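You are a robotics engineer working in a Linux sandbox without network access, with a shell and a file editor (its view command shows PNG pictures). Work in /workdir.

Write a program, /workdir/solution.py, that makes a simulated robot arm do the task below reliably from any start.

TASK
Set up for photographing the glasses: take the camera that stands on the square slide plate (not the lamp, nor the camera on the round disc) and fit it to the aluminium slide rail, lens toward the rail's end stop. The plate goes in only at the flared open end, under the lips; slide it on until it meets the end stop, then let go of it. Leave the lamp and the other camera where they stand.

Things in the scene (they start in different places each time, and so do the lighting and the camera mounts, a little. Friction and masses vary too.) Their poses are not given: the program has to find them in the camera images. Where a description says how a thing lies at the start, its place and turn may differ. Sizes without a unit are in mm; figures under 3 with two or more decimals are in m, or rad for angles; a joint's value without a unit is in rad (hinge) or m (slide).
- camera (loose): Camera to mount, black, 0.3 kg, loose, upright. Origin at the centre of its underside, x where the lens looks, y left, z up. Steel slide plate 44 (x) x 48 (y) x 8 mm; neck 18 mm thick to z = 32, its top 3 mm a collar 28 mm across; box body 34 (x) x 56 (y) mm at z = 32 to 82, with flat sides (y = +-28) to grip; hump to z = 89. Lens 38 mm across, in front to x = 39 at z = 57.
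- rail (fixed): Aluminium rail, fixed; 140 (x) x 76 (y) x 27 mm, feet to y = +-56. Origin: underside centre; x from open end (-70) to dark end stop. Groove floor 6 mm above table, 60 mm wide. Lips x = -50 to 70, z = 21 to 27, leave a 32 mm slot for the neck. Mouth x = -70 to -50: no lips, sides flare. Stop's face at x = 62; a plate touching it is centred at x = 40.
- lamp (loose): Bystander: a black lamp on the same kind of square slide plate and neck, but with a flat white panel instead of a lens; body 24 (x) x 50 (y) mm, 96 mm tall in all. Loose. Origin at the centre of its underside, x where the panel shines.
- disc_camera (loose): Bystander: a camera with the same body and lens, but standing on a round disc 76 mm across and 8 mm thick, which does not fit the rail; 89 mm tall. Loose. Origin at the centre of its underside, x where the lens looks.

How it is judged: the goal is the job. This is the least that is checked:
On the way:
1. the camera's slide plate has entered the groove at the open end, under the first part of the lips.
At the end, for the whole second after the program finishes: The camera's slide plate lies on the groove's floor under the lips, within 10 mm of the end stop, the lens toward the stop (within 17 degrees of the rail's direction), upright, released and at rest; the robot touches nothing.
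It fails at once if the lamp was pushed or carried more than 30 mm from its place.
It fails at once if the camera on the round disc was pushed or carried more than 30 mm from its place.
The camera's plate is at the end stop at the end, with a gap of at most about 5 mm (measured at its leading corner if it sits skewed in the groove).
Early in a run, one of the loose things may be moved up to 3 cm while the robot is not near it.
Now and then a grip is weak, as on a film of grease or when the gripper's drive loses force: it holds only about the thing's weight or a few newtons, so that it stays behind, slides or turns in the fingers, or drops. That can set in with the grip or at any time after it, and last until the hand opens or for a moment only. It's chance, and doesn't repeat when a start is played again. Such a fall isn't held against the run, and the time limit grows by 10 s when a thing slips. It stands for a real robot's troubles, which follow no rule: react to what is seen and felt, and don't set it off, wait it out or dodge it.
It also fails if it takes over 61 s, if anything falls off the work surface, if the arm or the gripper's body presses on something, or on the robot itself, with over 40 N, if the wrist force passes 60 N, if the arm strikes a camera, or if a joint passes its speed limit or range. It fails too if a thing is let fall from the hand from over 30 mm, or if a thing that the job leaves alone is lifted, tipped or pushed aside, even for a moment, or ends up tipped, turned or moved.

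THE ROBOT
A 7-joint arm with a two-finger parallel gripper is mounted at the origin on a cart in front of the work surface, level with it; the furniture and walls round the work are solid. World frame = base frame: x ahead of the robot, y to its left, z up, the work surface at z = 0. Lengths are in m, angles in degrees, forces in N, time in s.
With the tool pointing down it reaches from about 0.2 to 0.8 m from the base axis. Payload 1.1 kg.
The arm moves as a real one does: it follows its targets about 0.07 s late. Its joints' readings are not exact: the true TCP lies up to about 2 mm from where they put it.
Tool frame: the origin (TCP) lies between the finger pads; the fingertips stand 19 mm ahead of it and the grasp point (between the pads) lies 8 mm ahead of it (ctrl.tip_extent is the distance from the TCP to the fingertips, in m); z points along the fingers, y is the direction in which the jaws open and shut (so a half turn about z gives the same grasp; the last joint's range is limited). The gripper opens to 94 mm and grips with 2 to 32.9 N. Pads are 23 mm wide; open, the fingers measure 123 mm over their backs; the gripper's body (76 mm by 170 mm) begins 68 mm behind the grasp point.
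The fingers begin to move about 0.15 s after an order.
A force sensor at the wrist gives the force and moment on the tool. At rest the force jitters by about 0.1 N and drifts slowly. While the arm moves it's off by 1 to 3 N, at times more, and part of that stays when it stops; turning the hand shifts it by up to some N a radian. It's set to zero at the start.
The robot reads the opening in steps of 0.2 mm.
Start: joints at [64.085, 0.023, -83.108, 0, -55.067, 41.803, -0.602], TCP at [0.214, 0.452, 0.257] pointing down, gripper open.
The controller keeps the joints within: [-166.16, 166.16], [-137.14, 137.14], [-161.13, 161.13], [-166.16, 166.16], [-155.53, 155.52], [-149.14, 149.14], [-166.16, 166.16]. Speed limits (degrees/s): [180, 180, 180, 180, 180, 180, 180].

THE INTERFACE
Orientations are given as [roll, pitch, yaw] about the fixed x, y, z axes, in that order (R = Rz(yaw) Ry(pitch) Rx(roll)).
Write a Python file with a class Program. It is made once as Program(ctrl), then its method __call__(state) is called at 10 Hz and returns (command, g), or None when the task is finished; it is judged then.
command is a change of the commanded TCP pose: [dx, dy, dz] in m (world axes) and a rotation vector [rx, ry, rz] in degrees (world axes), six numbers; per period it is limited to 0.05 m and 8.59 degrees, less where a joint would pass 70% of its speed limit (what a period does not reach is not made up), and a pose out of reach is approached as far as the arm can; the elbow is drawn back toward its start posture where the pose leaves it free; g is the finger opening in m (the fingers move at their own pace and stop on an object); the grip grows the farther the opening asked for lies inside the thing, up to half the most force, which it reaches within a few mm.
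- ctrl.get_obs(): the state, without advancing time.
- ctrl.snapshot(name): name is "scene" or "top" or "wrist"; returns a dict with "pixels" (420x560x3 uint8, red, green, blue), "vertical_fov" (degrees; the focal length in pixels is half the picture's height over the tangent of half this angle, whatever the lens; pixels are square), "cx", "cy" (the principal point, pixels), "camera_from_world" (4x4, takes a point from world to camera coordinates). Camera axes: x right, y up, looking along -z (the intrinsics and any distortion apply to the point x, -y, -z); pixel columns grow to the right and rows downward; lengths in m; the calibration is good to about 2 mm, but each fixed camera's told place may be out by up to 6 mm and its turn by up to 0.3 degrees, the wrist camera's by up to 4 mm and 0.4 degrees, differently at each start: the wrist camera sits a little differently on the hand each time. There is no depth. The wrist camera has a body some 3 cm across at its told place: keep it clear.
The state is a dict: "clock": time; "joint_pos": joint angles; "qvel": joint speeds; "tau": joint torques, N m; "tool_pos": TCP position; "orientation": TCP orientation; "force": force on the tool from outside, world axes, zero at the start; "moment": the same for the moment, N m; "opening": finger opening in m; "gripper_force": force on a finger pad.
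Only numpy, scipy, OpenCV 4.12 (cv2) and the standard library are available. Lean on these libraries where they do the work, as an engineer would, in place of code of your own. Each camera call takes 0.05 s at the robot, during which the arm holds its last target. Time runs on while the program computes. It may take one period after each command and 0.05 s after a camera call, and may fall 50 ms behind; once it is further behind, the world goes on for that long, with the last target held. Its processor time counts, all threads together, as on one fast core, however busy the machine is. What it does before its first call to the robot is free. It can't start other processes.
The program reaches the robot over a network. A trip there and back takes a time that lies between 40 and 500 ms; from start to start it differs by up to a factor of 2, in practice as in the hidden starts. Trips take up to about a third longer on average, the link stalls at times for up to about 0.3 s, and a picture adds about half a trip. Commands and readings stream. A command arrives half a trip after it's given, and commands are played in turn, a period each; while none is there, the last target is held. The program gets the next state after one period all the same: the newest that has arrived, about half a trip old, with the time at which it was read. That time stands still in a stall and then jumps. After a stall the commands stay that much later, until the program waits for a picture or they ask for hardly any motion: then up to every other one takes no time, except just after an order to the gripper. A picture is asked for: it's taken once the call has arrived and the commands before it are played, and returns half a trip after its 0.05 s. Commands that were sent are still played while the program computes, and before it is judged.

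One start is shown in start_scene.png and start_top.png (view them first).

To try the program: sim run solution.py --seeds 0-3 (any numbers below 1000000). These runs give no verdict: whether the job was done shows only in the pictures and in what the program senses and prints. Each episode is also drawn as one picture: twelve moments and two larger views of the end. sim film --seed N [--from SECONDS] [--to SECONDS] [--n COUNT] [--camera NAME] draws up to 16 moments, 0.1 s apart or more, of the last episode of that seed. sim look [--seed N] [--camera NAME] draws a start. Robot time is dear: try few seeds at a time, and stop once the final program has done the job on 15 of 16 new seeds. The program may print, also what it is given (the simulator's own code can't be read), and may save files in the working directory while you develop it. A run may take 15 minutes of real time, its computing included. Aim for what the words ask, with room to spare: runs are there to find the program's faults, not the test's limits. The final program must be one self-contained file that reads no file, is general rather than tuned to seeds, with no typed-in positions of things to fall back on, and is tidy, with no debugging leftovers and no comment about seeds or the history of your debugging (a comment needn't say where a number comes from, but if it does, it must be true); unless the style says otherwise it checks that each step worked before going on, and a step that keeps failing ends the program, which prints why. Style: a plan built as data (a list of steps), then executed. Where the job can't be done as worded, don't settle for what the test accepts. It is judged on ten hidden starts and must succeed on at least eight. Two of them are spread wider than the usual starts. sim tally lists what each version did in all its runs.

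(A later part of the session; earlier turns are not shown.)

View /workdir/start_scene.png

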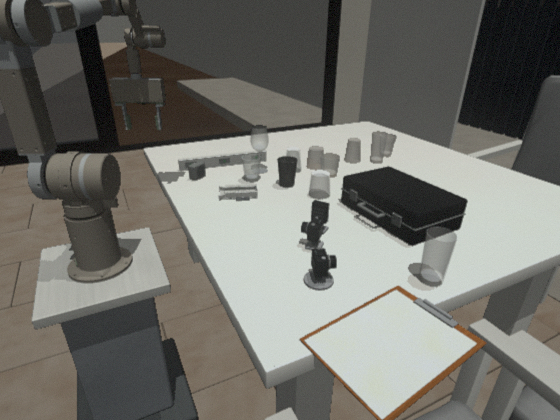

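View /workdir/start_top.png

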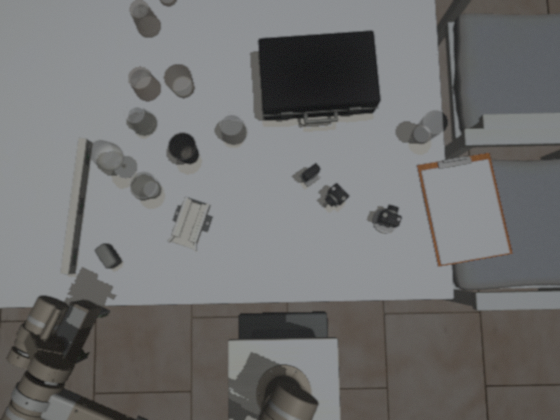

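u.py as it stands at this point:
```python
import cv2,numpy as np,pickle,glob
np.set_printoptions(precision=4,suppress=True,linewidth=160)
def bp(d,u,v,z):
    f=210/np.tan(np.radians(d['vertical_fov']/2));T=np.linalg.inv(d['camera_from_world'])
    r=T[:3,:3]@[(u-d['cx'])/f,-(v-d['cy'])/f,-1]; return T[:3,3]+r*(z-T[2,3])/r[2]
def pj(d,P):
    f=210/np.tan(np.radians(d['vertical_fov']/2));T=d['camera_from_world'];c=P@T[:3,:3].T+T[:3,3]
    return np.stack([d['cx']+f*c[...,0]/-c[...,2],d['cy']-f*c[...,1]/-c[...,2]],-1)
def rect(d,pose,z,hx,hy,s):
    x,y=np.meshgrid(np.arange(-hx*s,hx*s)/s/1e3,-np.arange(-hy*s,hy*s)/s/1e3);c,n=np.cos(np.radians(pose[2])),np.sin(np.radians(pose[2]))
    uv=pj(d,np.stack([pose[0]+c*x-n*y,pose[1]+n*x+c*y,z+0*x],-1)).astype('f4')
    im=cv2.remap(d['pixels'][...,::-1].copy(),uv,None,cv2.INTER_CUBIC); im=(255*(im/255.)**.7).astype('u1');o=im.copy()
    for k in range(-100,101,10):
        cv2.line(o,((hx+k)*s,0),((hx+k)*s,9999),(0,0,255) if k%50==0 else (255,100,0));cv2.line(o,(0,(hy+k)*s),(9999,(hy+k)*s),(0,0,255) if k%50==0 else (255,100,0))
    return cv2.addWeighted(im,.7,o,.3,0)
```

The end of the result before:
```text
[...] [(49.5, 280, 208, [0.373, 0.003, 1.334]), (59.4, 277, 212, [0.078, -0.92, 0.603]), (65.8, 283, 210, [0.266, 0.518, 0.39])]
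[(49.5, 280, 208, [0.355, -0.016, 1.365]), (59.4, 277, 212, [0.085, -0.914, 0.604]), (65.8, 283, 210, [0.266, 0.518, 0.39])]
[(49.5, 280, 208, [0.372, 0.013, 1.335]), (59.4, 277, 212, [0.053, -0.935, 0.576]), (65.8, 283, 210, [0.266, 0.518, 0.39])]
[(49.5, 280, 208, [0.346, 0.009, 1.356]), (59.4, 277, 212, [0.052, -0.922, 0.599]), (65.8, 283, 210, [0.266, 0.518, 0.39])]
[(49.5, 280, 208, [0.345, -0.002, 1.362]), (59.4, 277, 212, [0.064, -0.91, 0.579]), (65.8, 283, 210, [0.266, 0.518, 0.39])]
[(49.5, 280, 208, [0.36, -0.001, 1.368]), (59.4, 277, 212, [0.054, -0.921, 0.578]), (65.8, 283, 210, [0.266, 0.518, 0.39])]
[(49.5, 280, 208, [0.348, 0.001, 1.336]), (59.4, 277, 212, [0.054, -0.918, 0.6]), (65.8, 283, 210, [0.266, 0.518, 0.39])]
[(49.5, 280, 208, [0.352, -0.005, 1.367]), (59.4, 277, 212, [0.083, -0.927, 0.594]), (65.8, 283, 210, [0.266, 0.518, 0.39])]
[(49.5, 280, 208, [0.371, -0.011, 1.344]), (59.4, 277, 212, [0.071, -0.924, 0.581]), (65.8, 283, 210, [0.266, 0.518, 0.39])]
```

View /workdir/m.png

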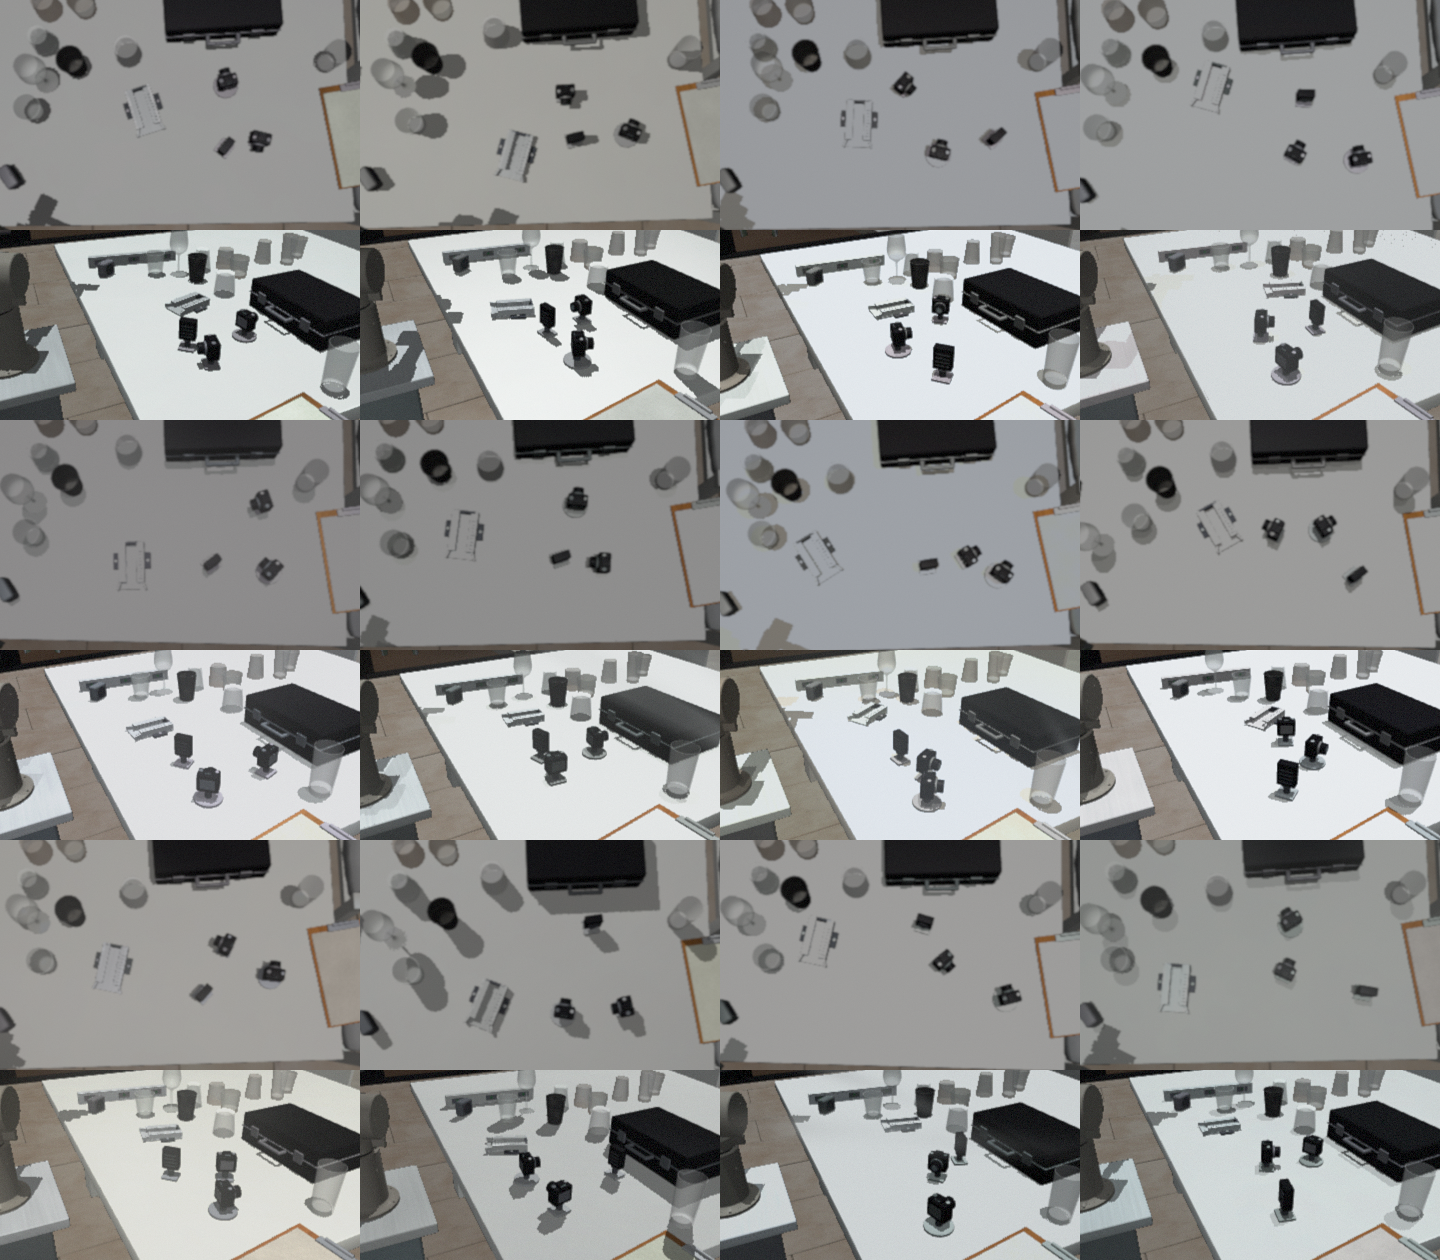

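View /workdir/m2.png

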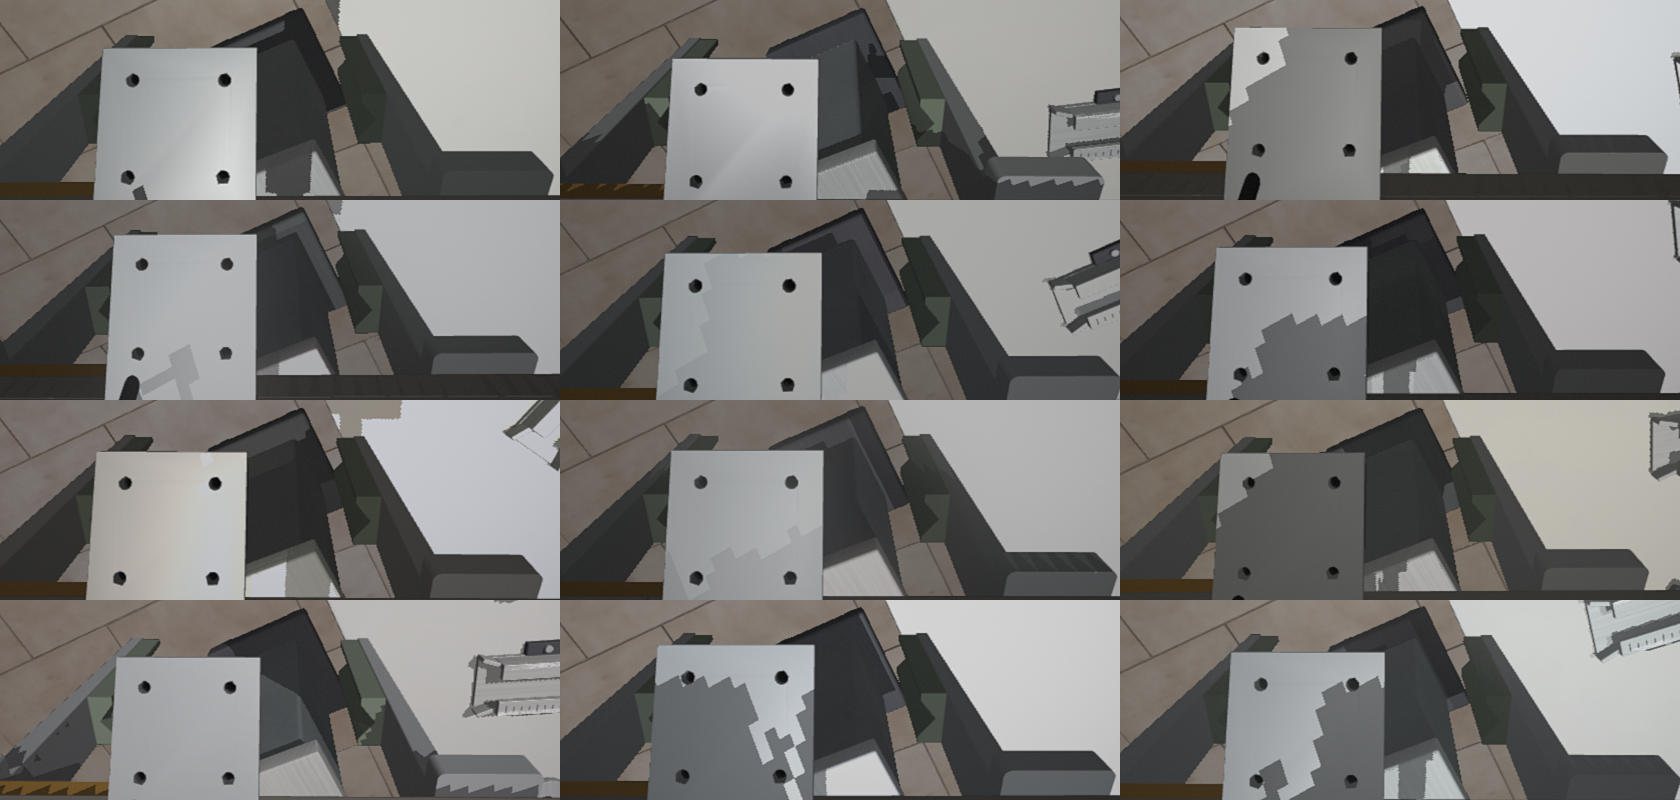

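```bash
cd /workdir; cat > vis.py <<'E'
"""Fit the camera on the square plate into the slide rail.

The fixed cameras tell roughly where everything is; the wrist camera measures it
by fitting the outlines of simple solid models. The held camera and the rail are
measured in the same picture, so the wrist camera's mounting error cancels out.
The job is a list of steps (see make_plan). Each step checks its result; after a
failed one the camera is set down and found again, and a new plan is made.
"""
from collections import namedtuple
from itertools import product

import cv2
import numpy as np
from scipy import ndimage, sparse
from scipy.optimize import least_squares
from scipy.sparse.csgraph import dijkstra
from scipy.spatial import ConvexHull, Delaunay
from scipy.spatial.transform import Rotation

cv2.setNumThreads(1)
MM = 1e-3


# ---------------------------------------------------------------- poses (4x4)

def pose(x=0.0, y=0.0, z=0.0, yaw=0.0, pitch=0.0, roll=0.0):
    T = np.eye(4)
    T[:3, :3] = Rotation.from_euler("xyz", [roll, pitch, yaw], degrees=True).as_matrix()
    T[:3, 3] = x, y, z
    return T


def coords(T):
    """x, y, z, yaw, pitch, roll: the inverse of pose()."""
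    return np.r_[T[:3, 3], Rotation.from_matrix(T[:3, :3]).as_euler("xyz", degrees=True)[::-1]]


def relative(A, B):
    """Coordinates of pose B in frame A."""
    return coords(np.linalg.inv(A) @ B)


def transform(T, points):
    return points @ T[:3, :3].T + T[:3, 3]


def wrap(angle):
    return (angle + 180) % 360 - 180


def distance(A, B):
    return np.linalg.norm(A[:2, 3] - B[:2, 3])


# ---------------------------------------------------------------- solid models (mm)

BLACK, DARK, GREY, STEEL, FLOOR, LIGHT = 0.0, 0.3, 0.6, 0.65, 0.75, 1.0


class Solid:
    """A convex part with a brightness (the table's is LIGHT)."""

    def __init__(self, points, tone):
        hull = ConvexHull(np.asarray(points, float) * MM)
        self.points = hull.points[hull.vertices]
        self.planes = np.unique(hull.equations.round(7), axis=0)
        self.tone = tone

    def depth(self, eye, rays):
        """How far along each ray it is hit (inf for a miss)."""
        slope = self.planes[:, :3] @ rays.T + 1e-12
        t = -(self.planes[:, :3] @ eye + self.planes[:, 3])[:, None] / slope
        enter = np.where(slope < 0, t, -np.inf).max(0)
        leave = np.where(slope > 0, t, np.inf).min(0)
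        return np.where(enter < leave, enter, np.inf)


def box(x, y, z, tone, bevel=0):
    corners = np.array(list(product(x, y, z)), float)
    inward = np.sign(corners.mean(0) - corners) * bevel
    return Solid(np.vstack([corners + inward * keep for keep in 1 - np.eye(3)]), tone)


def cylinder(axis, span, centre, radius, tone, sides=20):
    turn = np.linspace(0, 2 * np.pi, sides, endpoint=False)
    rim = centre + radius * np.c_[np.cos(turn), np.sin(turn)]
    return Solid(np.vstack([np.insert(rim, "xyz".index(axis), end, axis=1) for end in span]), tone)


NECK = cylinder("z", (8, 32), (0, 0), 9, BLACK, 10)
PLATE = box((-22, 22), (-24, 24), (0, 8), STEEL)
DISC = cylinder("z", (0, 8), (0, 0), 38, STEEL, 32)
HEAD = [box((-17, 17), (-28, 28), (32, 82), BLACK, 2.4),
        box((-12, 11), (-12, 12), (80, 89), BLACK, 1.5),
        cylinder("x", (17, 23), (0, 57), 19, DARK),
        cylinder("x", (23, 39), (0, 57), 16.7, BLACK),
        cylinder("z", (82, 85), (1, 20), 6, GREY, 14),
        cylinder("z", (82, 85), (3, -20), 5, GREY, 14)]
CAMERA = HEAD + [NECK, PLATE]
DISC_CAMERA = HEAD + [NECK, DISC]
LAMP = [box((-12, 12), (-25, 25), (32, 96), BLACK, 2), NECK, PLATE]
RAIL = [box((-70, 70), (-38, 38), (0, 6), FLOOR), box((62, 70), (-16, 16), (6, 27), DARK)]
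for side in (-1, 1):
    RAIL += [box((-50, 70), (30 * side, 38 * side), (6, 21), LIGHT),
             box((-50, 70), (16 * side, 38 * side), (21, 27), LIGHT),
             box((-10, 40), (38 * side, 56 * side), (0, 5), DARK),
             cylinder("z", (5, 7), (15, 49 * side), 5, LIGHT, 12)]
RAIL_SCALE = [box((x - 0.6, x + 0.6), (-28 - half, -28 + half), (27, 27.1), GREY)
              for x, half in zip(range(-40, 41, 10), [5, 3, 3, 3, 5, 3, 3, 3, 5])]


# ---------------------------------------------------------------- vision

Outline = namedtuple("Outline", "points normals contrast part")
Match = namedtuple("Match", "score pose")


class View:
    """One picture, and the means to find models in it."""

    def __init__(self, shot, on_wrist=False):
        self.grey = np.log(cv2.cvtColor(shot["pixels"], cv2.COLOR_RGB2GRAY).astype(np.float32) + 12)
        self.focal = len(self.grey) / 2 / np.tan(np.radians(shot["vertical_fov"] / 2))
        self.centre = np.array([shot["cx"], shot["cy"]])
        self.from_world = np.array(shot["camera_from_world"])
        self.on_wrist = on_wrist
        self.sharp, self.soft = self.gradient(0.7), self.gradient(1.8 if on_wrist else 0.9)

    def gradient(self, blur):
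        """Gradient of log brightness, scaled so that an edge reads about its step."""
        smooth = cv2.GaussianBlur(self.grey, (0, 0), blur)
        scale = 2.5 * np.hypot(blur, 0.9) / 8
        return cv2.merge([cv2.Sobel(smooth, cv2.CV_32F, *d, scale=scale) for d in ((1, 0), (0, 1))])

    def project(self, T, points):
        p = transform(self.from_world @ T, points)
        return self.centre + self.focal * p[..., :2] / p[..., 2:] * [-1, 1]

    def unobstructed(self, uv):
        """Which pixels lie in the picture, and not behind the hand."""
        u, v = uv.T
        inside = (u > 3) & (v > 3) & (u < self.grey.shape[1] - 4) & (v < len(self.grey) - 4)
        return inside & ((v < 246) | ((u > 266) & (u < 290) & (v < 365))) if self.on_wrist else inside

    def outline(self, model, T):
        """Visible edge points of a model at pose T; their normals point to the lighter side."""
        step = 3.0 if self.on_wrist else 1.5
        points, normals, part = [], [], []
        for index, solid in enumerate(model):
            uv = self.project(T, solid.points)
            ring = cv2.convexHull(uv.astype(np.float32), returnPoints=False).ravel()
            ring = np.r_[ring, ring[0]]
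            sides = np.diff(uv[ring], axis=0)
            arc = np.r_[0, np.cumsum(np.linalg.norm(sides, axis=1))]
            at = np.arange(step / 2, min(arc[-1], 2000), step)
            k = np.searchsorted(arc, at) - 1
            points.append(np.column_stack([np.interp(at, arc, c) for c in solid.points[ring].T]))
            normals.append(sides[k, ::-1] * [1, -1] / np.diff(arc)[k, None])
            part.append(np.full(len(at), index))
        points, normals, part = map(np.concatenate, (points, normals, part))
        uv = self.project(T, points)
        to_model = np.linalg.inv(self.from_world @ T)
        pixels = np.vstack([uv - 0.3 * normals, uv + 0.6 * normals])
        rays = np.c_[(pixels - self.centre) / self.focal * [1, -1], -np.ones(len(pixels))]
        rays = rays @ to_model[:3, :3].T
        depths = [s.depth(to_model[:3, 3], rays) for s in model] + [np.full(len(rays), 99.0)]
        inner, outer = np.argmin(depths, axis=0).reshape(2, -1)
        tones = np.array([s.tone for s in model] + [LIGHT])
        contrast = tones[outer] - tones[part]
        keep = (inner == part) & (np.abs(contrast) > 0.1) & self.unobstructed(uv)
        normals = normals * np.sign(contrast)[:, None]
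        return Outline(points[keep], normals[keep], np.abs(contrast[keep]), part[keep])

    @staticmethod
    def evidence(gradient, uv, edge):
        """Edge strength across the outline at uv[:, i], less any that runs along it."""
        g = cv2.remap(gradient, uv.astype(np.float32), None, cv2.INTER_LINEAR)
        nx, ny = edge.normals.astype(np.float32).T
        return g[..., 0] * nx + g[..., 1] * ny - 0.7 * np.abs(g[..., 0] * ny - g[..., 1] * nx)

    def support(self, gradient, uv, edge):
        """Share of the outline that the picture bears out, for each placing uv[k]."""
        strength = self.evidence(gradient, uv, edge) / (0.7 * edge.contrast).astype(np.float32)
        return np.tanh(np.maximum(strength, 0)) @ edge.contrast / edge.contrast.sum()

    def score(self, model, T, only=None):
        """Support of a model at T, or of one of its parts; None if too little is in view."""
        edge = self.outline(model, T)
        if only is not None:
            edge = Outline(*(a[edge.part == model.index(only)] for a in edge))
        if len(edge.points) < 8:
            return None
        return self.support(self.sharp, self.project(T, edge.points)[None], edge)[0]

    def search(self, model, guesses, reach, step):
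        """The best of the guessed poses, each shifted up to `reach` over the table."""
        span = np.arange(-round(reach / step), round(reach / step) + 1) * step
        shifts = np.array(list(product(span, span)))
        best = Match(0.0, guesses[0])
        for T in guesses:
            edge = self.outline(model, T)
            if len(edge.points) < 25:
                continue
            uv = self.project(T, edge.points)
            per_metre = [(self.project(pose(*d) @ T, edge.points) - uv) / MM for d in ((MM, 0), (0, MM))]
            scores = self.support(self.soft, uv + np.tensordot(shifts, per_metre, 1), edge)
            if scores.max() > best.score:
                best = Match(scores.max(), pose(*shifts[scores.argmax()]) @ T)
        return best

    def refine(self, model, T, slack):
        """Fit the outline to the nearest edges; slack is the expected error of each coordinate."""
        slack = np.array(slack, float)
        free = np.flatnonzero(slack)
        scales = np.eye(6)[free] * slack
        x = np.zeros(len(free))
        for reach in (5, 3, 2) if self.on_wrist else (2, 1.5):
            now = T @ pose(*x @ scales)
            edge = self.outline(model, now)
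            if len(edge.points) < 25:
                return Match(0.0, T)
            offsets = np.arange(-reach, reach + 0.01, 0.25)[:, None]
            uv = self.project(now, edge.points)
            strength = self.evidence(self.sharp, uv + offsets[..., None] * edge.normals, edge)
            peak = np.argmax(strength * (1 - 0.4 * (offsets / reach) ** 2), axis=0)
            weight = np.sqrt(np.tanh(np.maximum(strength.max(0), 0) / 0.3))
            slopes = np.column_stack([
                ((self.project(T @ pose(*(x + 0.01 * d) @ scales), edge.points) - uv) * edge.normals).sum(1) / 0.01
                for d in np.eye(len(x))])
            A = np.vstack([slopes * weight[:, None], 2 * np.eye(len(x))])
            b = np.r_[(slopes @ x + offsets[peak, 0]) * weight, np.zeros(len(x))]
            x = least_squares(lambda p: A @ p - b, x, lambda p: A.copy(), loss="soft_l1",
                              f_scale=0.4, max_nfev=12).x
        T = T @ pose(*x @ scales)
        return Match(self.score(model, T) or 0.0, T)

    def locate(self, model, guess, reach, turns=(0,)):
        """Find a model that stands on the table near a guessed pose."""
        step = 2 * MM if reach < 20 * MM else 3 * MM
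        found = self.search(model, [guess @ pose(yaw=a) for a in turns], reach, step)
        return self.refine(model, found.pose, [5 * MM, 5 * MM, 3 * MM * self.on_wrist, 8, 0, 0])

    def scan(self, model, height, count):
        """Find the best few places of a model anywhere in reach, in a view from above."""
        cell, size = 3 * MM, 51 if model is RAIL else 35
        x, y = np.meshgrid(np.arange(0.24, 0.92, cell), np.arange(-0.55, 0.55, cell))
        uv = self.project(pose(z=height), np.dstack([x, y, 0 * x])).astype(np.float32)
        plan = cv2.remap(self.grey, uv, None, cv2.INTER_LINEAR, borderMode=cv2.BORDER_REPLICATE)
        yaws = np.arange(0, 360, 10 if model is RAIL else 20)
        scores = np.array([cv2.matchTemplate(plan, top_view(model, yaw, cell, size), cv2.TM_CCOEFF_NORMED)
                           for yaw in yaws])
        best = scores.max(0)
        best *= np.tanh(np.abs(plan - cv2.blur(plan, (15, 15))).__array__().clip(0, 1)[size // 2:-(size // 2), size // 2:-(size // 2)] * 0 + 9)
        spread = np.sqrt(np.maximum(cv2.blur(plan ** 2, (size, size)) - cv2.blur(plan, (size, size)) ** 2, 0))
        best *= np.tanh(spread / 0.05)[size // 2:-(size // 2), size // 2:-(size // 2)]
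        peaks = np.argwhere(best == ndimage.maximum_filter(best, 21))
        matches = []
        for i, j in sorted(peaks, key=lambda p: -best[tuple(p)])[:count]:
            middle = i + size // 2, j + size // 2
            guess = pose(x[middle], y[middle], 0, yaws[scores[:, i, j].argmax()])
            turns = {id(RAIL): (0, 180), id(LAMP): (-15, 0, 15)}.get(id(model), range(0, 360, 20))
            matches.append(self.locate(model, guess, 14 * MM, turns))
        return sorted(matches, key=lambda m: -m.score)


def top_view(model, yaw, cell, size):
    """A model's tones as seen from straight above."""
    image = np.full((4 * size, 4 * size), LIGHT, np.float32)
    for solid in sorted(model, key=lambda s: s.points[:, 2].max()):
        xy = transform(pose(yaw=yaw), solid.points)[:, :2] / cell * 4 + 2 * size - 0.5
        cv2.fillConvexPoly(image, cv2.convexHull(xy.round().astype(np.int32)), solid.tone)
    return cv2.GaussianBlur(cv2.resize(image, (size, size), interpolation=cv2.INTER_AREA), (0, 0), 0.7)
E
sed -i '/__array__/d' vis.py
cat > dr.py <<'E'
from u import *
from vis import *
def draw(shot,view,items,s=3):
    im=cv2.resize((255*(shot['pixels'][...,::-1]/255.)**.7).astype('u1'),None,fx=s,fy=s,interpolation=cv2.INTER_CUBIC)
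    for m,T,c in items:
        e=view.outline(m,T)
        for p in view.project(T,e.points): cv2.circle(im,tuple(((p+.5)*s-.5).round().astype(int).tolist()),1 if s>2 else 0,c,-1)
    return im
E
cat > t1.py <<'E'
from dr import *
import time
np.set_printoptions(precision=3)
out=[]
for f in sorted(glob.glob('data/sv*')):
    d=pickle.load(open(f,'rb')); t=time.process_time(); v=View(d[0]); sc=View(d[1])
    R=v.scan(RAIL,.008,4);t1=time.process_time();C=v.scan(CAMERA,.07,5);L=v.scan(LAMP,.08,4)
    print(round(t1-t,2),round(time.process_time()-t,2))
    for n,M in zip('RCL',(R,C,L)): print('  ',n,[(round(float(m.score),2),*coords(m.pose)[[0,1,3]].round(2).tolist()) for m in M[:4]])
    out.append(draw(d[0],v,[(RAIL,R[0].pose,(0,0,255)),(CAMERA,C[0].pose,(0,255,0)),(CAMERA,C[1].pose,(0,255,0)),(LAMP,L[0].pose,(255,0,0))],2)[240:540,320:860])
cv2.imwrite('m.png',np.vstack([np.hstack(out[i:i+3]) for i in (0,3,6,9)]))
E
OMP_NUM_THREADS=1 OPENBLAS_NUM_THREADS=1 python3 t1.py
```

View /workdir/m.png

```text
0.12 0.35
   R [(0.48, 0.59, 0.11, 17.59), (0.32, 0.75, 0.35, -133.37), (0.24, 0.56, 0.2, 19.42), (0.21, 0.62, 0.02, 18.68)]
   C [(0.76, 0.5, -0.23, 164.21), (0.66, 0.67, -0.14, 14.63), (0.34, 0.4, 0.49, 121.43), (0.31, 0.48, -0.13, 43.04)]
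   L [(0.72, 0.48, -0.13, 48.15), (0.49, 0.49, -0.22, 94.49), (0.31, 0.39, 0.48, 117.71), (0.2, 0.74, 0.13, 35.77)]
0.1 0.32
   R [(0.57, 0.46, 0.08, -17.15), (0.25, 0.54, 0.11, 163.62), (0.14, 0.46, -0.13, -50.49), (0.07, 0.7, 0.47, -39.06)]
   C [(0.69, 0.64, -0.08, -178.85), (0.66, 0.52, -0.26, -22.6), (0.34, 0.5, -0.1, -164.66), (0.33, 0.4, 0.46, 118.97)]
   L [(0.8, 0.5, -0.1, 14.52), (0.51, 0.53, -0.26, 63.26), (0.49, 0.63, -0.08, 99.37), (0.37, 0.4, 0.45, 119.32)]
0.09 0.34
   R [(0.49, 0.56, 0.12, -3.0), (0.22, 0.81, 0.26, -167.67), (0.18, 0.6, 0.21, 179.47), (0.15, 0.56, 0.03, -0.45)]
   C [(0.73, 0.68, -0.02, -134.11), (0.6, 0.47, -0.11, -16.84), (0.37, 0.52, -0.27, 37.93), (0.35, 0.78, 0.28, 174.69)]
   L [(0.73, 0.51, -0.28, 40.13), (0.61, 0.67, -0.02, 45.4), (0.58, 0.48, -0.12, 80.54), (0.27, 0.57, 0.07, 85.66)]
0.1 0.35
   R [(0.5, 0.69, 0.13, -18.07), (0.12, 0.66, 0.04, -19.07), (0.09, 0.7, -0.42, 19.95), (0.06, 0.74, -0.4, -141.15)]
   C [(0.73, 0.46, -0.29, 8.96), (0.65, 0.48, -0.11, -31.83), (0.36, 0.64, -0.14, 175.72), (0.17, 0.78, 0.39, 79.06)]
   L [(0.74, 0.64, -0.14, 179.18), (0.6, 0.46, -0.29, 4.18), (0.59, 0.48, -0.11, 75.4), (0.21, 0.69, 0.07, 79.28)]
0.09 0.33
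   R [(0.42, 0.48, 0.13, 2.69), (0.17, 0.54, -0.09, 129.83), (0.14, 0.5, 0.23, -171.38), (0.12, 0.51, 0.04, -178.97)]
   C [(0.62, 0.67, -0.25, 108.0), (0.59, 0.47, -0.28, 47.53), (0.3, 0.4, 0.49, 122.22), (0.29, 0.49, -0.11, -138.28)]
   L [(0.65, 0.49, -0.1, 41.04), (0.43, 0.48, -0.27, 141.74), (0.34, 0.68, -0.24, 42.95), (0.14, 0.79, 0.15, 5.38)]
0.1 0.34
   R [(0.52, 0.58, 0.2, -7.75), (0.13, 0.46, -0.09, -66.77), (0.13, 0.56, 0.11, -9.16), (0.1, 0.78, -0.4, -151.77)]
   C [(0.74, 0.48, -0.2, 83.72), (0.67, 0.66, -0.13, -5.35), (0.32, 0.5, -0.08, -160.85), (0.25, 0.79, 0.4, -179.6)]
   L [(0.81, 0.5, -0.08, 19.54), (0.55, 0.66, -0.13, 179.01), (0.51, 0.49, -0.19, -160.69), (0.24, 0.58, 0.14, 80.72)]
0.1 0.36
   R [(0.5, 0.53, 0.24, 30.61), (0.27, 0.76, 0.36, -130.72), (0.21, 0.48, 0.32, 31.16), (0.15, 0.61, 0.17, -149.53)]
   C [(0.69, 0.46, -0.3, -36.91), (0.64, 0.51, -0.2, -59.89), (0.29, 0.49, -0.09, -179.75), (0.16, 0.58, 0.36, -83.31)]
   L [(0.72, 0.49, -0.09, -169.19), (0.6, 0.46, -0.3, 144.13), (0.52, 0.52, -0.21, 24.71), (0.24, 0.57, 0.2, 120.77)]
0.1 0.34
   R [(0.5, 0.62, 0.14, 30.29), (0.24, 0.43, -0.29, -51.81), (0.21, 0.69, 0.08, -145.79), (0.21, 0.57, 0.22, 30.41)]
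   C [(0.71, 0.6, -0.03, 64.63), (0.68, 0.61, -0.17, -57.58), (0.35, 0.46, -0.27, -140.4), (0.18, 0.79, 0.13, -61.5)]
   L [(0.73, 0.47, -0.26, 38.22), (0.61, 0.61, -0.17, 121.49), (0.23, 0.6, 0.19, 125.48), (0.22, 0.64, 0.11, 125.25)]
0.09 0.32
   R [(0.44, 0.55, 0.19, -12.69), (0.16, 0.6, 0.27, 169.09), (0.12, 0.53, 0.09, -10.05), (0.08, 0.78, 0.43, 12.71)]
   C [(0.71, 0.6, -0.16, 62.94), (0.64, 0.51, -0.29, -13.16), (0.32, 0.47, -0.08, 43.05), (0.2, 0.75, -0.36, 179.23)]
   L [(0.63, 0.46, -0.08, 45.32), (0.61, 0.6, -0.16, 70.96), (0.2, 0.55, 0.13, 79.98), (0.18, 0.74, -0.34, 80.98)]
0.08 0.27
   R [(0.63, 0.45, 0.16, -20.77), (0.14, 0.77, 0.13, -131.61), (0.13, 0.66, -0.17, -60.12), (0.09, 0.47, 0.33, -40.76)]
   C [(0.69, 0.44, -0.24, 101.94), (0.65, 0.43, -0.07, -5.87), (0.4, 0.39, 0.49, 122.92), (0.34, 0.68, -0.15, -179.06)]
   L [(0.72, 0.69, -0.15, 6.51), (0.64, 0.44, -0.07, 80.3), (0.5, 0.44, -0.23, 4.91), (0.44, 0.39, 0.49, 119.72)]
0.09 0.29
   R [(0.5, 0.62, 0.25, -10.92), (0.22, 0.77, 0.35, -120.17), (0.11, 0.61, 0.15, -9.33), (0.08, 0.79, -0.4, -135.75)]
   C [(0.71, 0.57, -0.13, -138.06), (0.69, 0.46, -0.32, 18.1), (0.37, 0.68, -0.07, 164.51), (0.17, 0.74, -0.39, -77.96)]
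   L [(0.72, 0.68, -0.07, 163.42), (0.56, 0.56, -0.14, 124.65), (0.54, 0.46, -0.32, 6.71), (0.24, 0.61, 0.19, 79.58)]
0.08 0.27
   R [(0.49, 0.48, 0.26, -4.42), (0.11, 0.57, 0.44, -177.9), (0.11, 0.5, 0.16, 170.46), (0.08, 0.79, -0.42, -160.25)]
   C [(0.55, 0.66, -0.08, 27.12), (0.52, 0.52, -0.06, -24.6), (0.3, 0.46, -0.29, -177.8), (0.2, 0.79, 0.4, -99.42)]
   L [(0.65, 0.45, -0.29, -10.68), (0.46, 0.67, -0.08, 124.54), (0.45, 0.53, -0.06, 44.54), (0.23, 0.48, 0.19, 81.37)]
```

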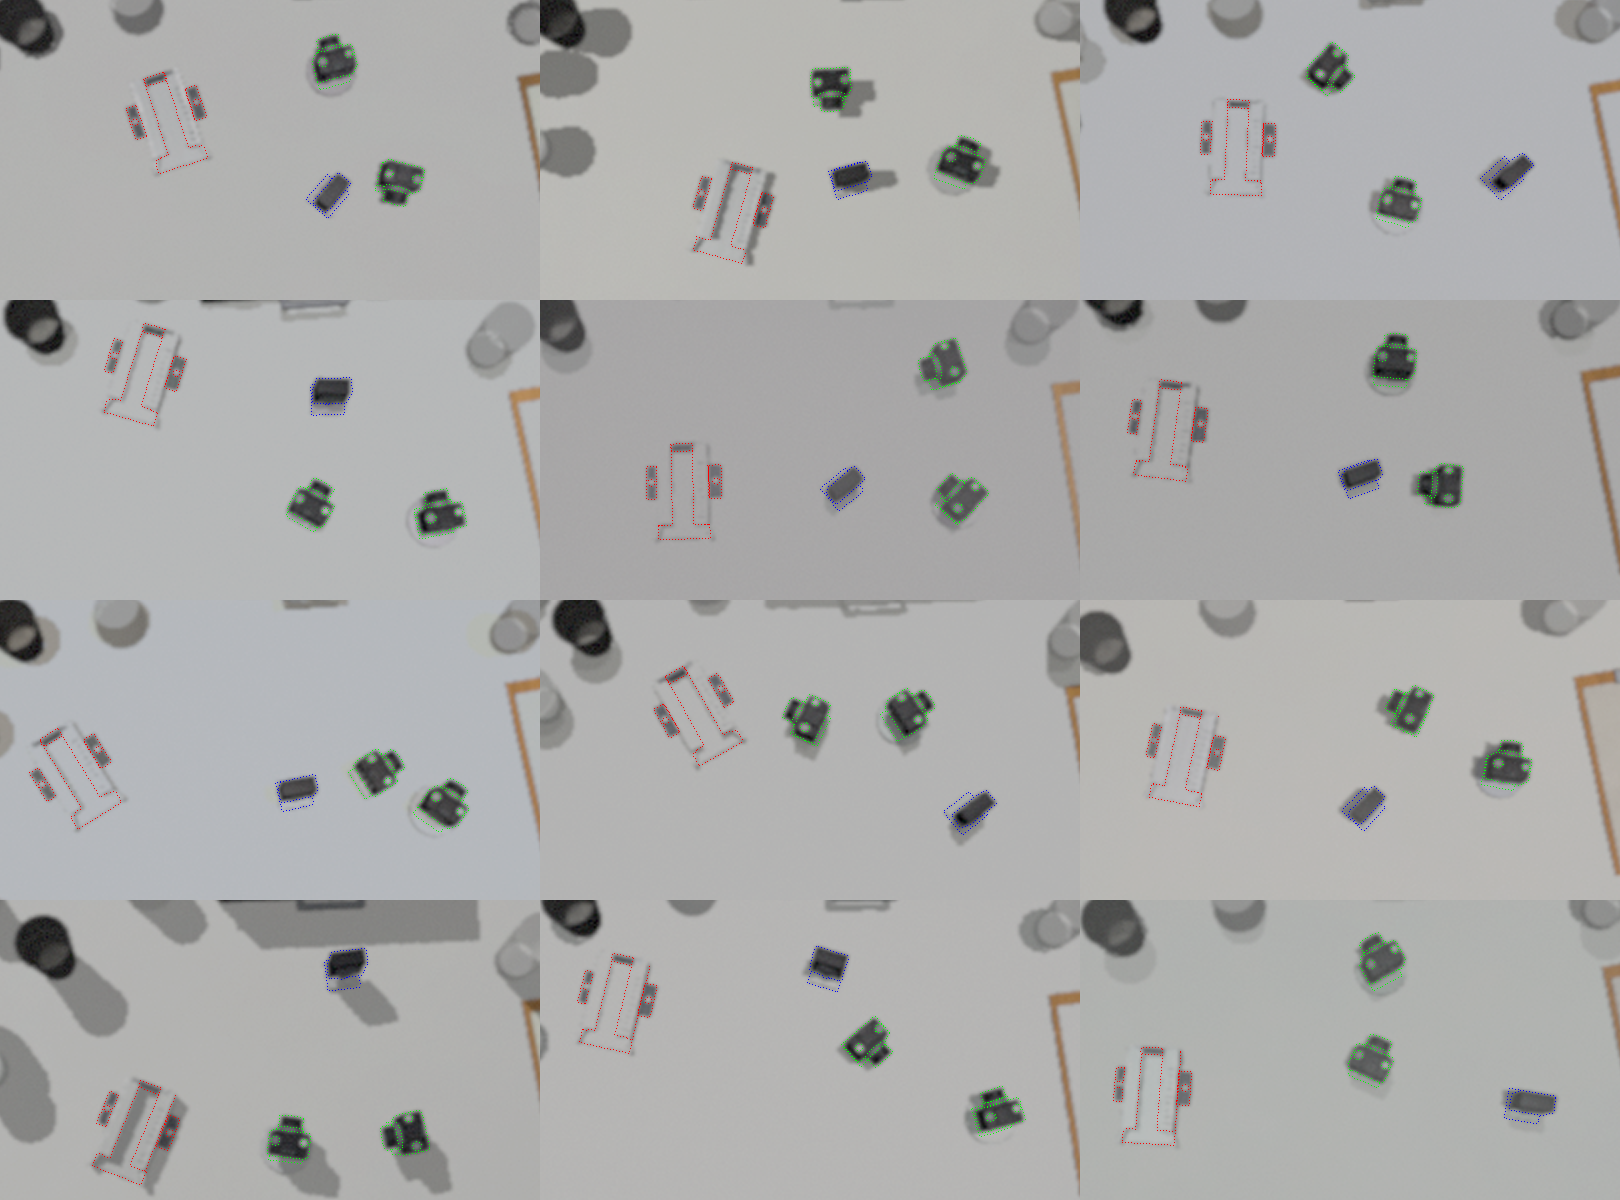

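```bash
cd /workdir; cat > t2.py <<'E'
from dr import *
import time
np.set_printoptions(precision=3)
for f in sorted(glob.glob('data/sv*')):
    d=pickle.load(open(f,'rb')); v=View(d[0]); sc=View(d[1])
    C=v.scan(CAMERA,.07,5)[:2]; s=''
    for m in C:
        r=[]
        for w in (v,sc):
            T=w.locate(HEAD,m.pose,.014).pose
            r+=[w.score(DISC_CAMERA,T,DISC) or 0,w.score(CAMERA,T,PLATE) or 0]
        r+=[sc.locate(M,m.pose,.014).score for M in (DISC_CAMERA,CAMERA)]
        s+=f'{coords(m.pose)[:2]} {np.array(r).round(2)} | '
    print(s)
log,st=pickle.load(open('data/e2.pkl','rb'));out=[]
def tool(o): return pose(*o['tool_pos'],o['orientation'][2]+180,0,0)
for i in (0,1,2,3,4,5,6,7,8,9,12,14):
    d=log[i][1];v=View(d,True);t=time.process_time()
    if i<4: M=RAIL+RAIL_SCALE;m=v.locate(M,pose(.672,.213,0,41),.016,(-4,0,4))
    elif i<7: M=CAMERA;m=v.locate(M,pose(.5,-.14,0,-130),.04,(-20,-10,0,10,20))
    else:
        M=CAMERA;g=tool(log[i][2])@pose(z=-.066);m=v.search(M,[g],.012,.002);m=v.refine(M,m.pose,[.005,.005,.005,3,5,0])
    print(i,round(time.process_time()-t,2),round(m.score,2),coords(m.pose)*[1e3,1e3,1e3,1,1,1],relative(tool(log[i][2]),m.pose)*[1e3,1e3,1e3,1,1,1],[v.score(DISC_CAMERA,m.pose,DISC),v.score(CAMERA,m.pose,PLATE)] if i>3 else '')
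    c=v.project(m.pose,np.array([0,0,.05])).astype(int)*2
    out.append(np.pad(draw(d,v,[(M,m.pose,(0,0,255))],2),((300,300),(300,300),(0,0)))[c[1]+80:c[1]+520,c[0]+100:c[0]+500])
cv2.imwrite('m.png',np.vstack([np.hstack(out[i:i+4]) for i in (0,4,8)]))
log,st=pickle.load(open(glob.glob('data/ex*')[0],'rb'))
for i in (5,6):
    v=View(log[i][1],True);m=v.locate(HEAD,pose(.55,-.295,0,0),.04,(-10,0,10));print(m.score,coords(m.pose),v.score(DISC_CAMERA,m.pose,DISC),v.score(CAMERA,m.pose,PLATE))
E
OMP_NUM_THREADS=1 OPENBLAS_NUM_THREADS=1 python3 t2.py
```

View /workdir/m.png

```text
[ 0.501 -0.23 ] [0.39 0.   0.26 0.78 0.7  0.8 ] | [ 0.668 -0.139] [0.63 0.13 0.83 0.34 0.81 0.72] | 
[ 0.643 -0.077] [0.39 0.   0.09 0.68 0.73 0.84] | [ 0.516 -0.261] [0.64 0.02 0.8  0.2  0.83 0.76] | 
[ 0.675 -0.016] [0.44 0.64 0.4  0.68 0.67 0.72] | [ 0.468 -0.115] [0.44 0.12 0.86 0.06 0.86 0.75] | 
[ 0.458 -0.289] [0.28 0.71 0.83 0.34 0.77 0.69] | [ 0.479 -0.105] [0.3  0.48 0.39 0.74 0.68 0.74] | 
[ 0.675 -0.251] [0.42 0.69 0.26 0.76 0.67 0.76] | [ 0.473 -0.275] [0.47 0.56 0.84 0.19 0.72 0.63] | 
[ 0.485 -0.201] [0.48 0.   0.18 0.83 0.52 0.63] | [ 0.662 -0.13 ] [0.73 0.33 0.88 0.2  0.73 0.62] | 
[ 0.463 -0.3  ] [0.25 0.14 0.77 0.23 0.64 0.57] | [ 0.515 -0.204] [0.2  0.16 0.1  0.42 0.63 0.68] | 
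[ 0.599 -0.029] [0.3  0.79 0.42 0.65 0.71 0.77] | [ 0.609 -0.166] [0.55 0.57 0.66 0.15 0.87 0.81] | 
[ 0.6   -0.159] [0.15 0.82 0.06 0.37 0.55 0.59] | [ 0.509 -0.292] [0.64 0.37 0.9  0.04 0.67 0.53] | 
[ 0.445 -0.238] [0.41 0.3  0.08 0.52 0.73 0.82] | [ 0.427 -0.066] [0.49 0.23 0.49 0.27 0.78 0.75] | 
[ 0.569 -0.129] [0.37 0.71 0.34 0.74 0.7  0.75] | [ 0.463 -0.323] [0.33 0.61 0.78 0.05 0.88 0.76] | 
[ 0.662 -0.085] [0.48 0.06 0.76 0.27 0.81 0.71] | [ 0.516 -0.064] [0.43 0.19 0.35 0.73 0.76 0.84] | 
0 0.02 0.7 [675.424 211.291   1.381  42.388   0.      0.   ] [  71.462   15.935 -200.099    1.428    0.       0.   ] 
1 0.03 0.69 [675.696 211.526   1.08   42.653   0.      0.   ] [  71.126   16.286 -119.168    1.673    0.       0.   ] 
2 0.03 0.66 [675.625 211.437   1.743  42.38    0.      0.   ] [ 110.228   11.385 -150.182    1.36     0.       0.   ] 
3 0.03 0.69 [680.159 214.219   1.92   42.448   0.      0.   ] [  74.572   26.071 -168.555   91.481    0.       0.   ] 
4 0.02 0.79 [ 518.396 -157.711   -1.534 -136.158    0.       0.   ] [  69.235   21.062 -202.353  -87.18     0.       0.   ] [np.float64(0.1512383073737552), None]
5 0.03 0.78 [ 521.506 -162.229   -1.972 -135.811    0.       0.   ] [  68.028   23.964 -162.738    0.716    0.       0.   ] [np.float64(0.09034225830638945), None]
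6 0.02 0.83 [ 521.986 -161.017   -2.202 -135.224    0.       0.   ] [  -1.501    4.65  -133.158    1.22     0.       0.   ] [np.float64(0.19571996797822064), np.float64(0.7274596956041125)]
7 0.01 0.87 [ 522.432 -160.359   -0.845 -135.323    0.565    0.   ] [ -3.216   4.902 -66.896   1.169   0.565  -0.   ] [np.float64(0.09448862613222944), np.float64(0.8430133206503732)]
8 0.01 0.87 [ 521.245 -158.625   -0.691 -135.403    0.66     0.   ] [ -3.442   2.598 -66.8     1.087   0.66   -0.   ] [np.float64(0.07369525962157993), np.float64(0.798033607857568)]
9 0.01 0.87 [ 521.152 -158.562   11.598 -135.372    0.703    0.   ] [ -3.486   2.641 -66.765   1.12    0.703   0.   ] [np.float64(0.05589364327207183), np.float64(0.7845445679766792)]
12 0.01 0.81 [500.133   3.241  12.954 -39.206   0.303   0.   ] [ -2.319   2.368 -66.361   0.83    0.303   0.   ] [np.float64(0.06023537721096846), np.float64(0.8067421295813153)]
14 0.01 0.84 [499.695   4.653  -0.32  -39.201   0.572  -0.   ] [ -3.446   2.851 -67.299   0.792   0.572   0.   ] [np.float64(0.057906838828970075), np.float64(0.8131686406476157)]
0.6452602445408893 [ 0.517 -0.31  -0.002 -1.847  0.     0.   ] 0.710977318553397 0.07981677859627075
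0.6967309636953966 [ 0.517 -0.31  -0.002 -1.573  0.     0.   ] 0.7367966551272592 0.10958404358275035
```

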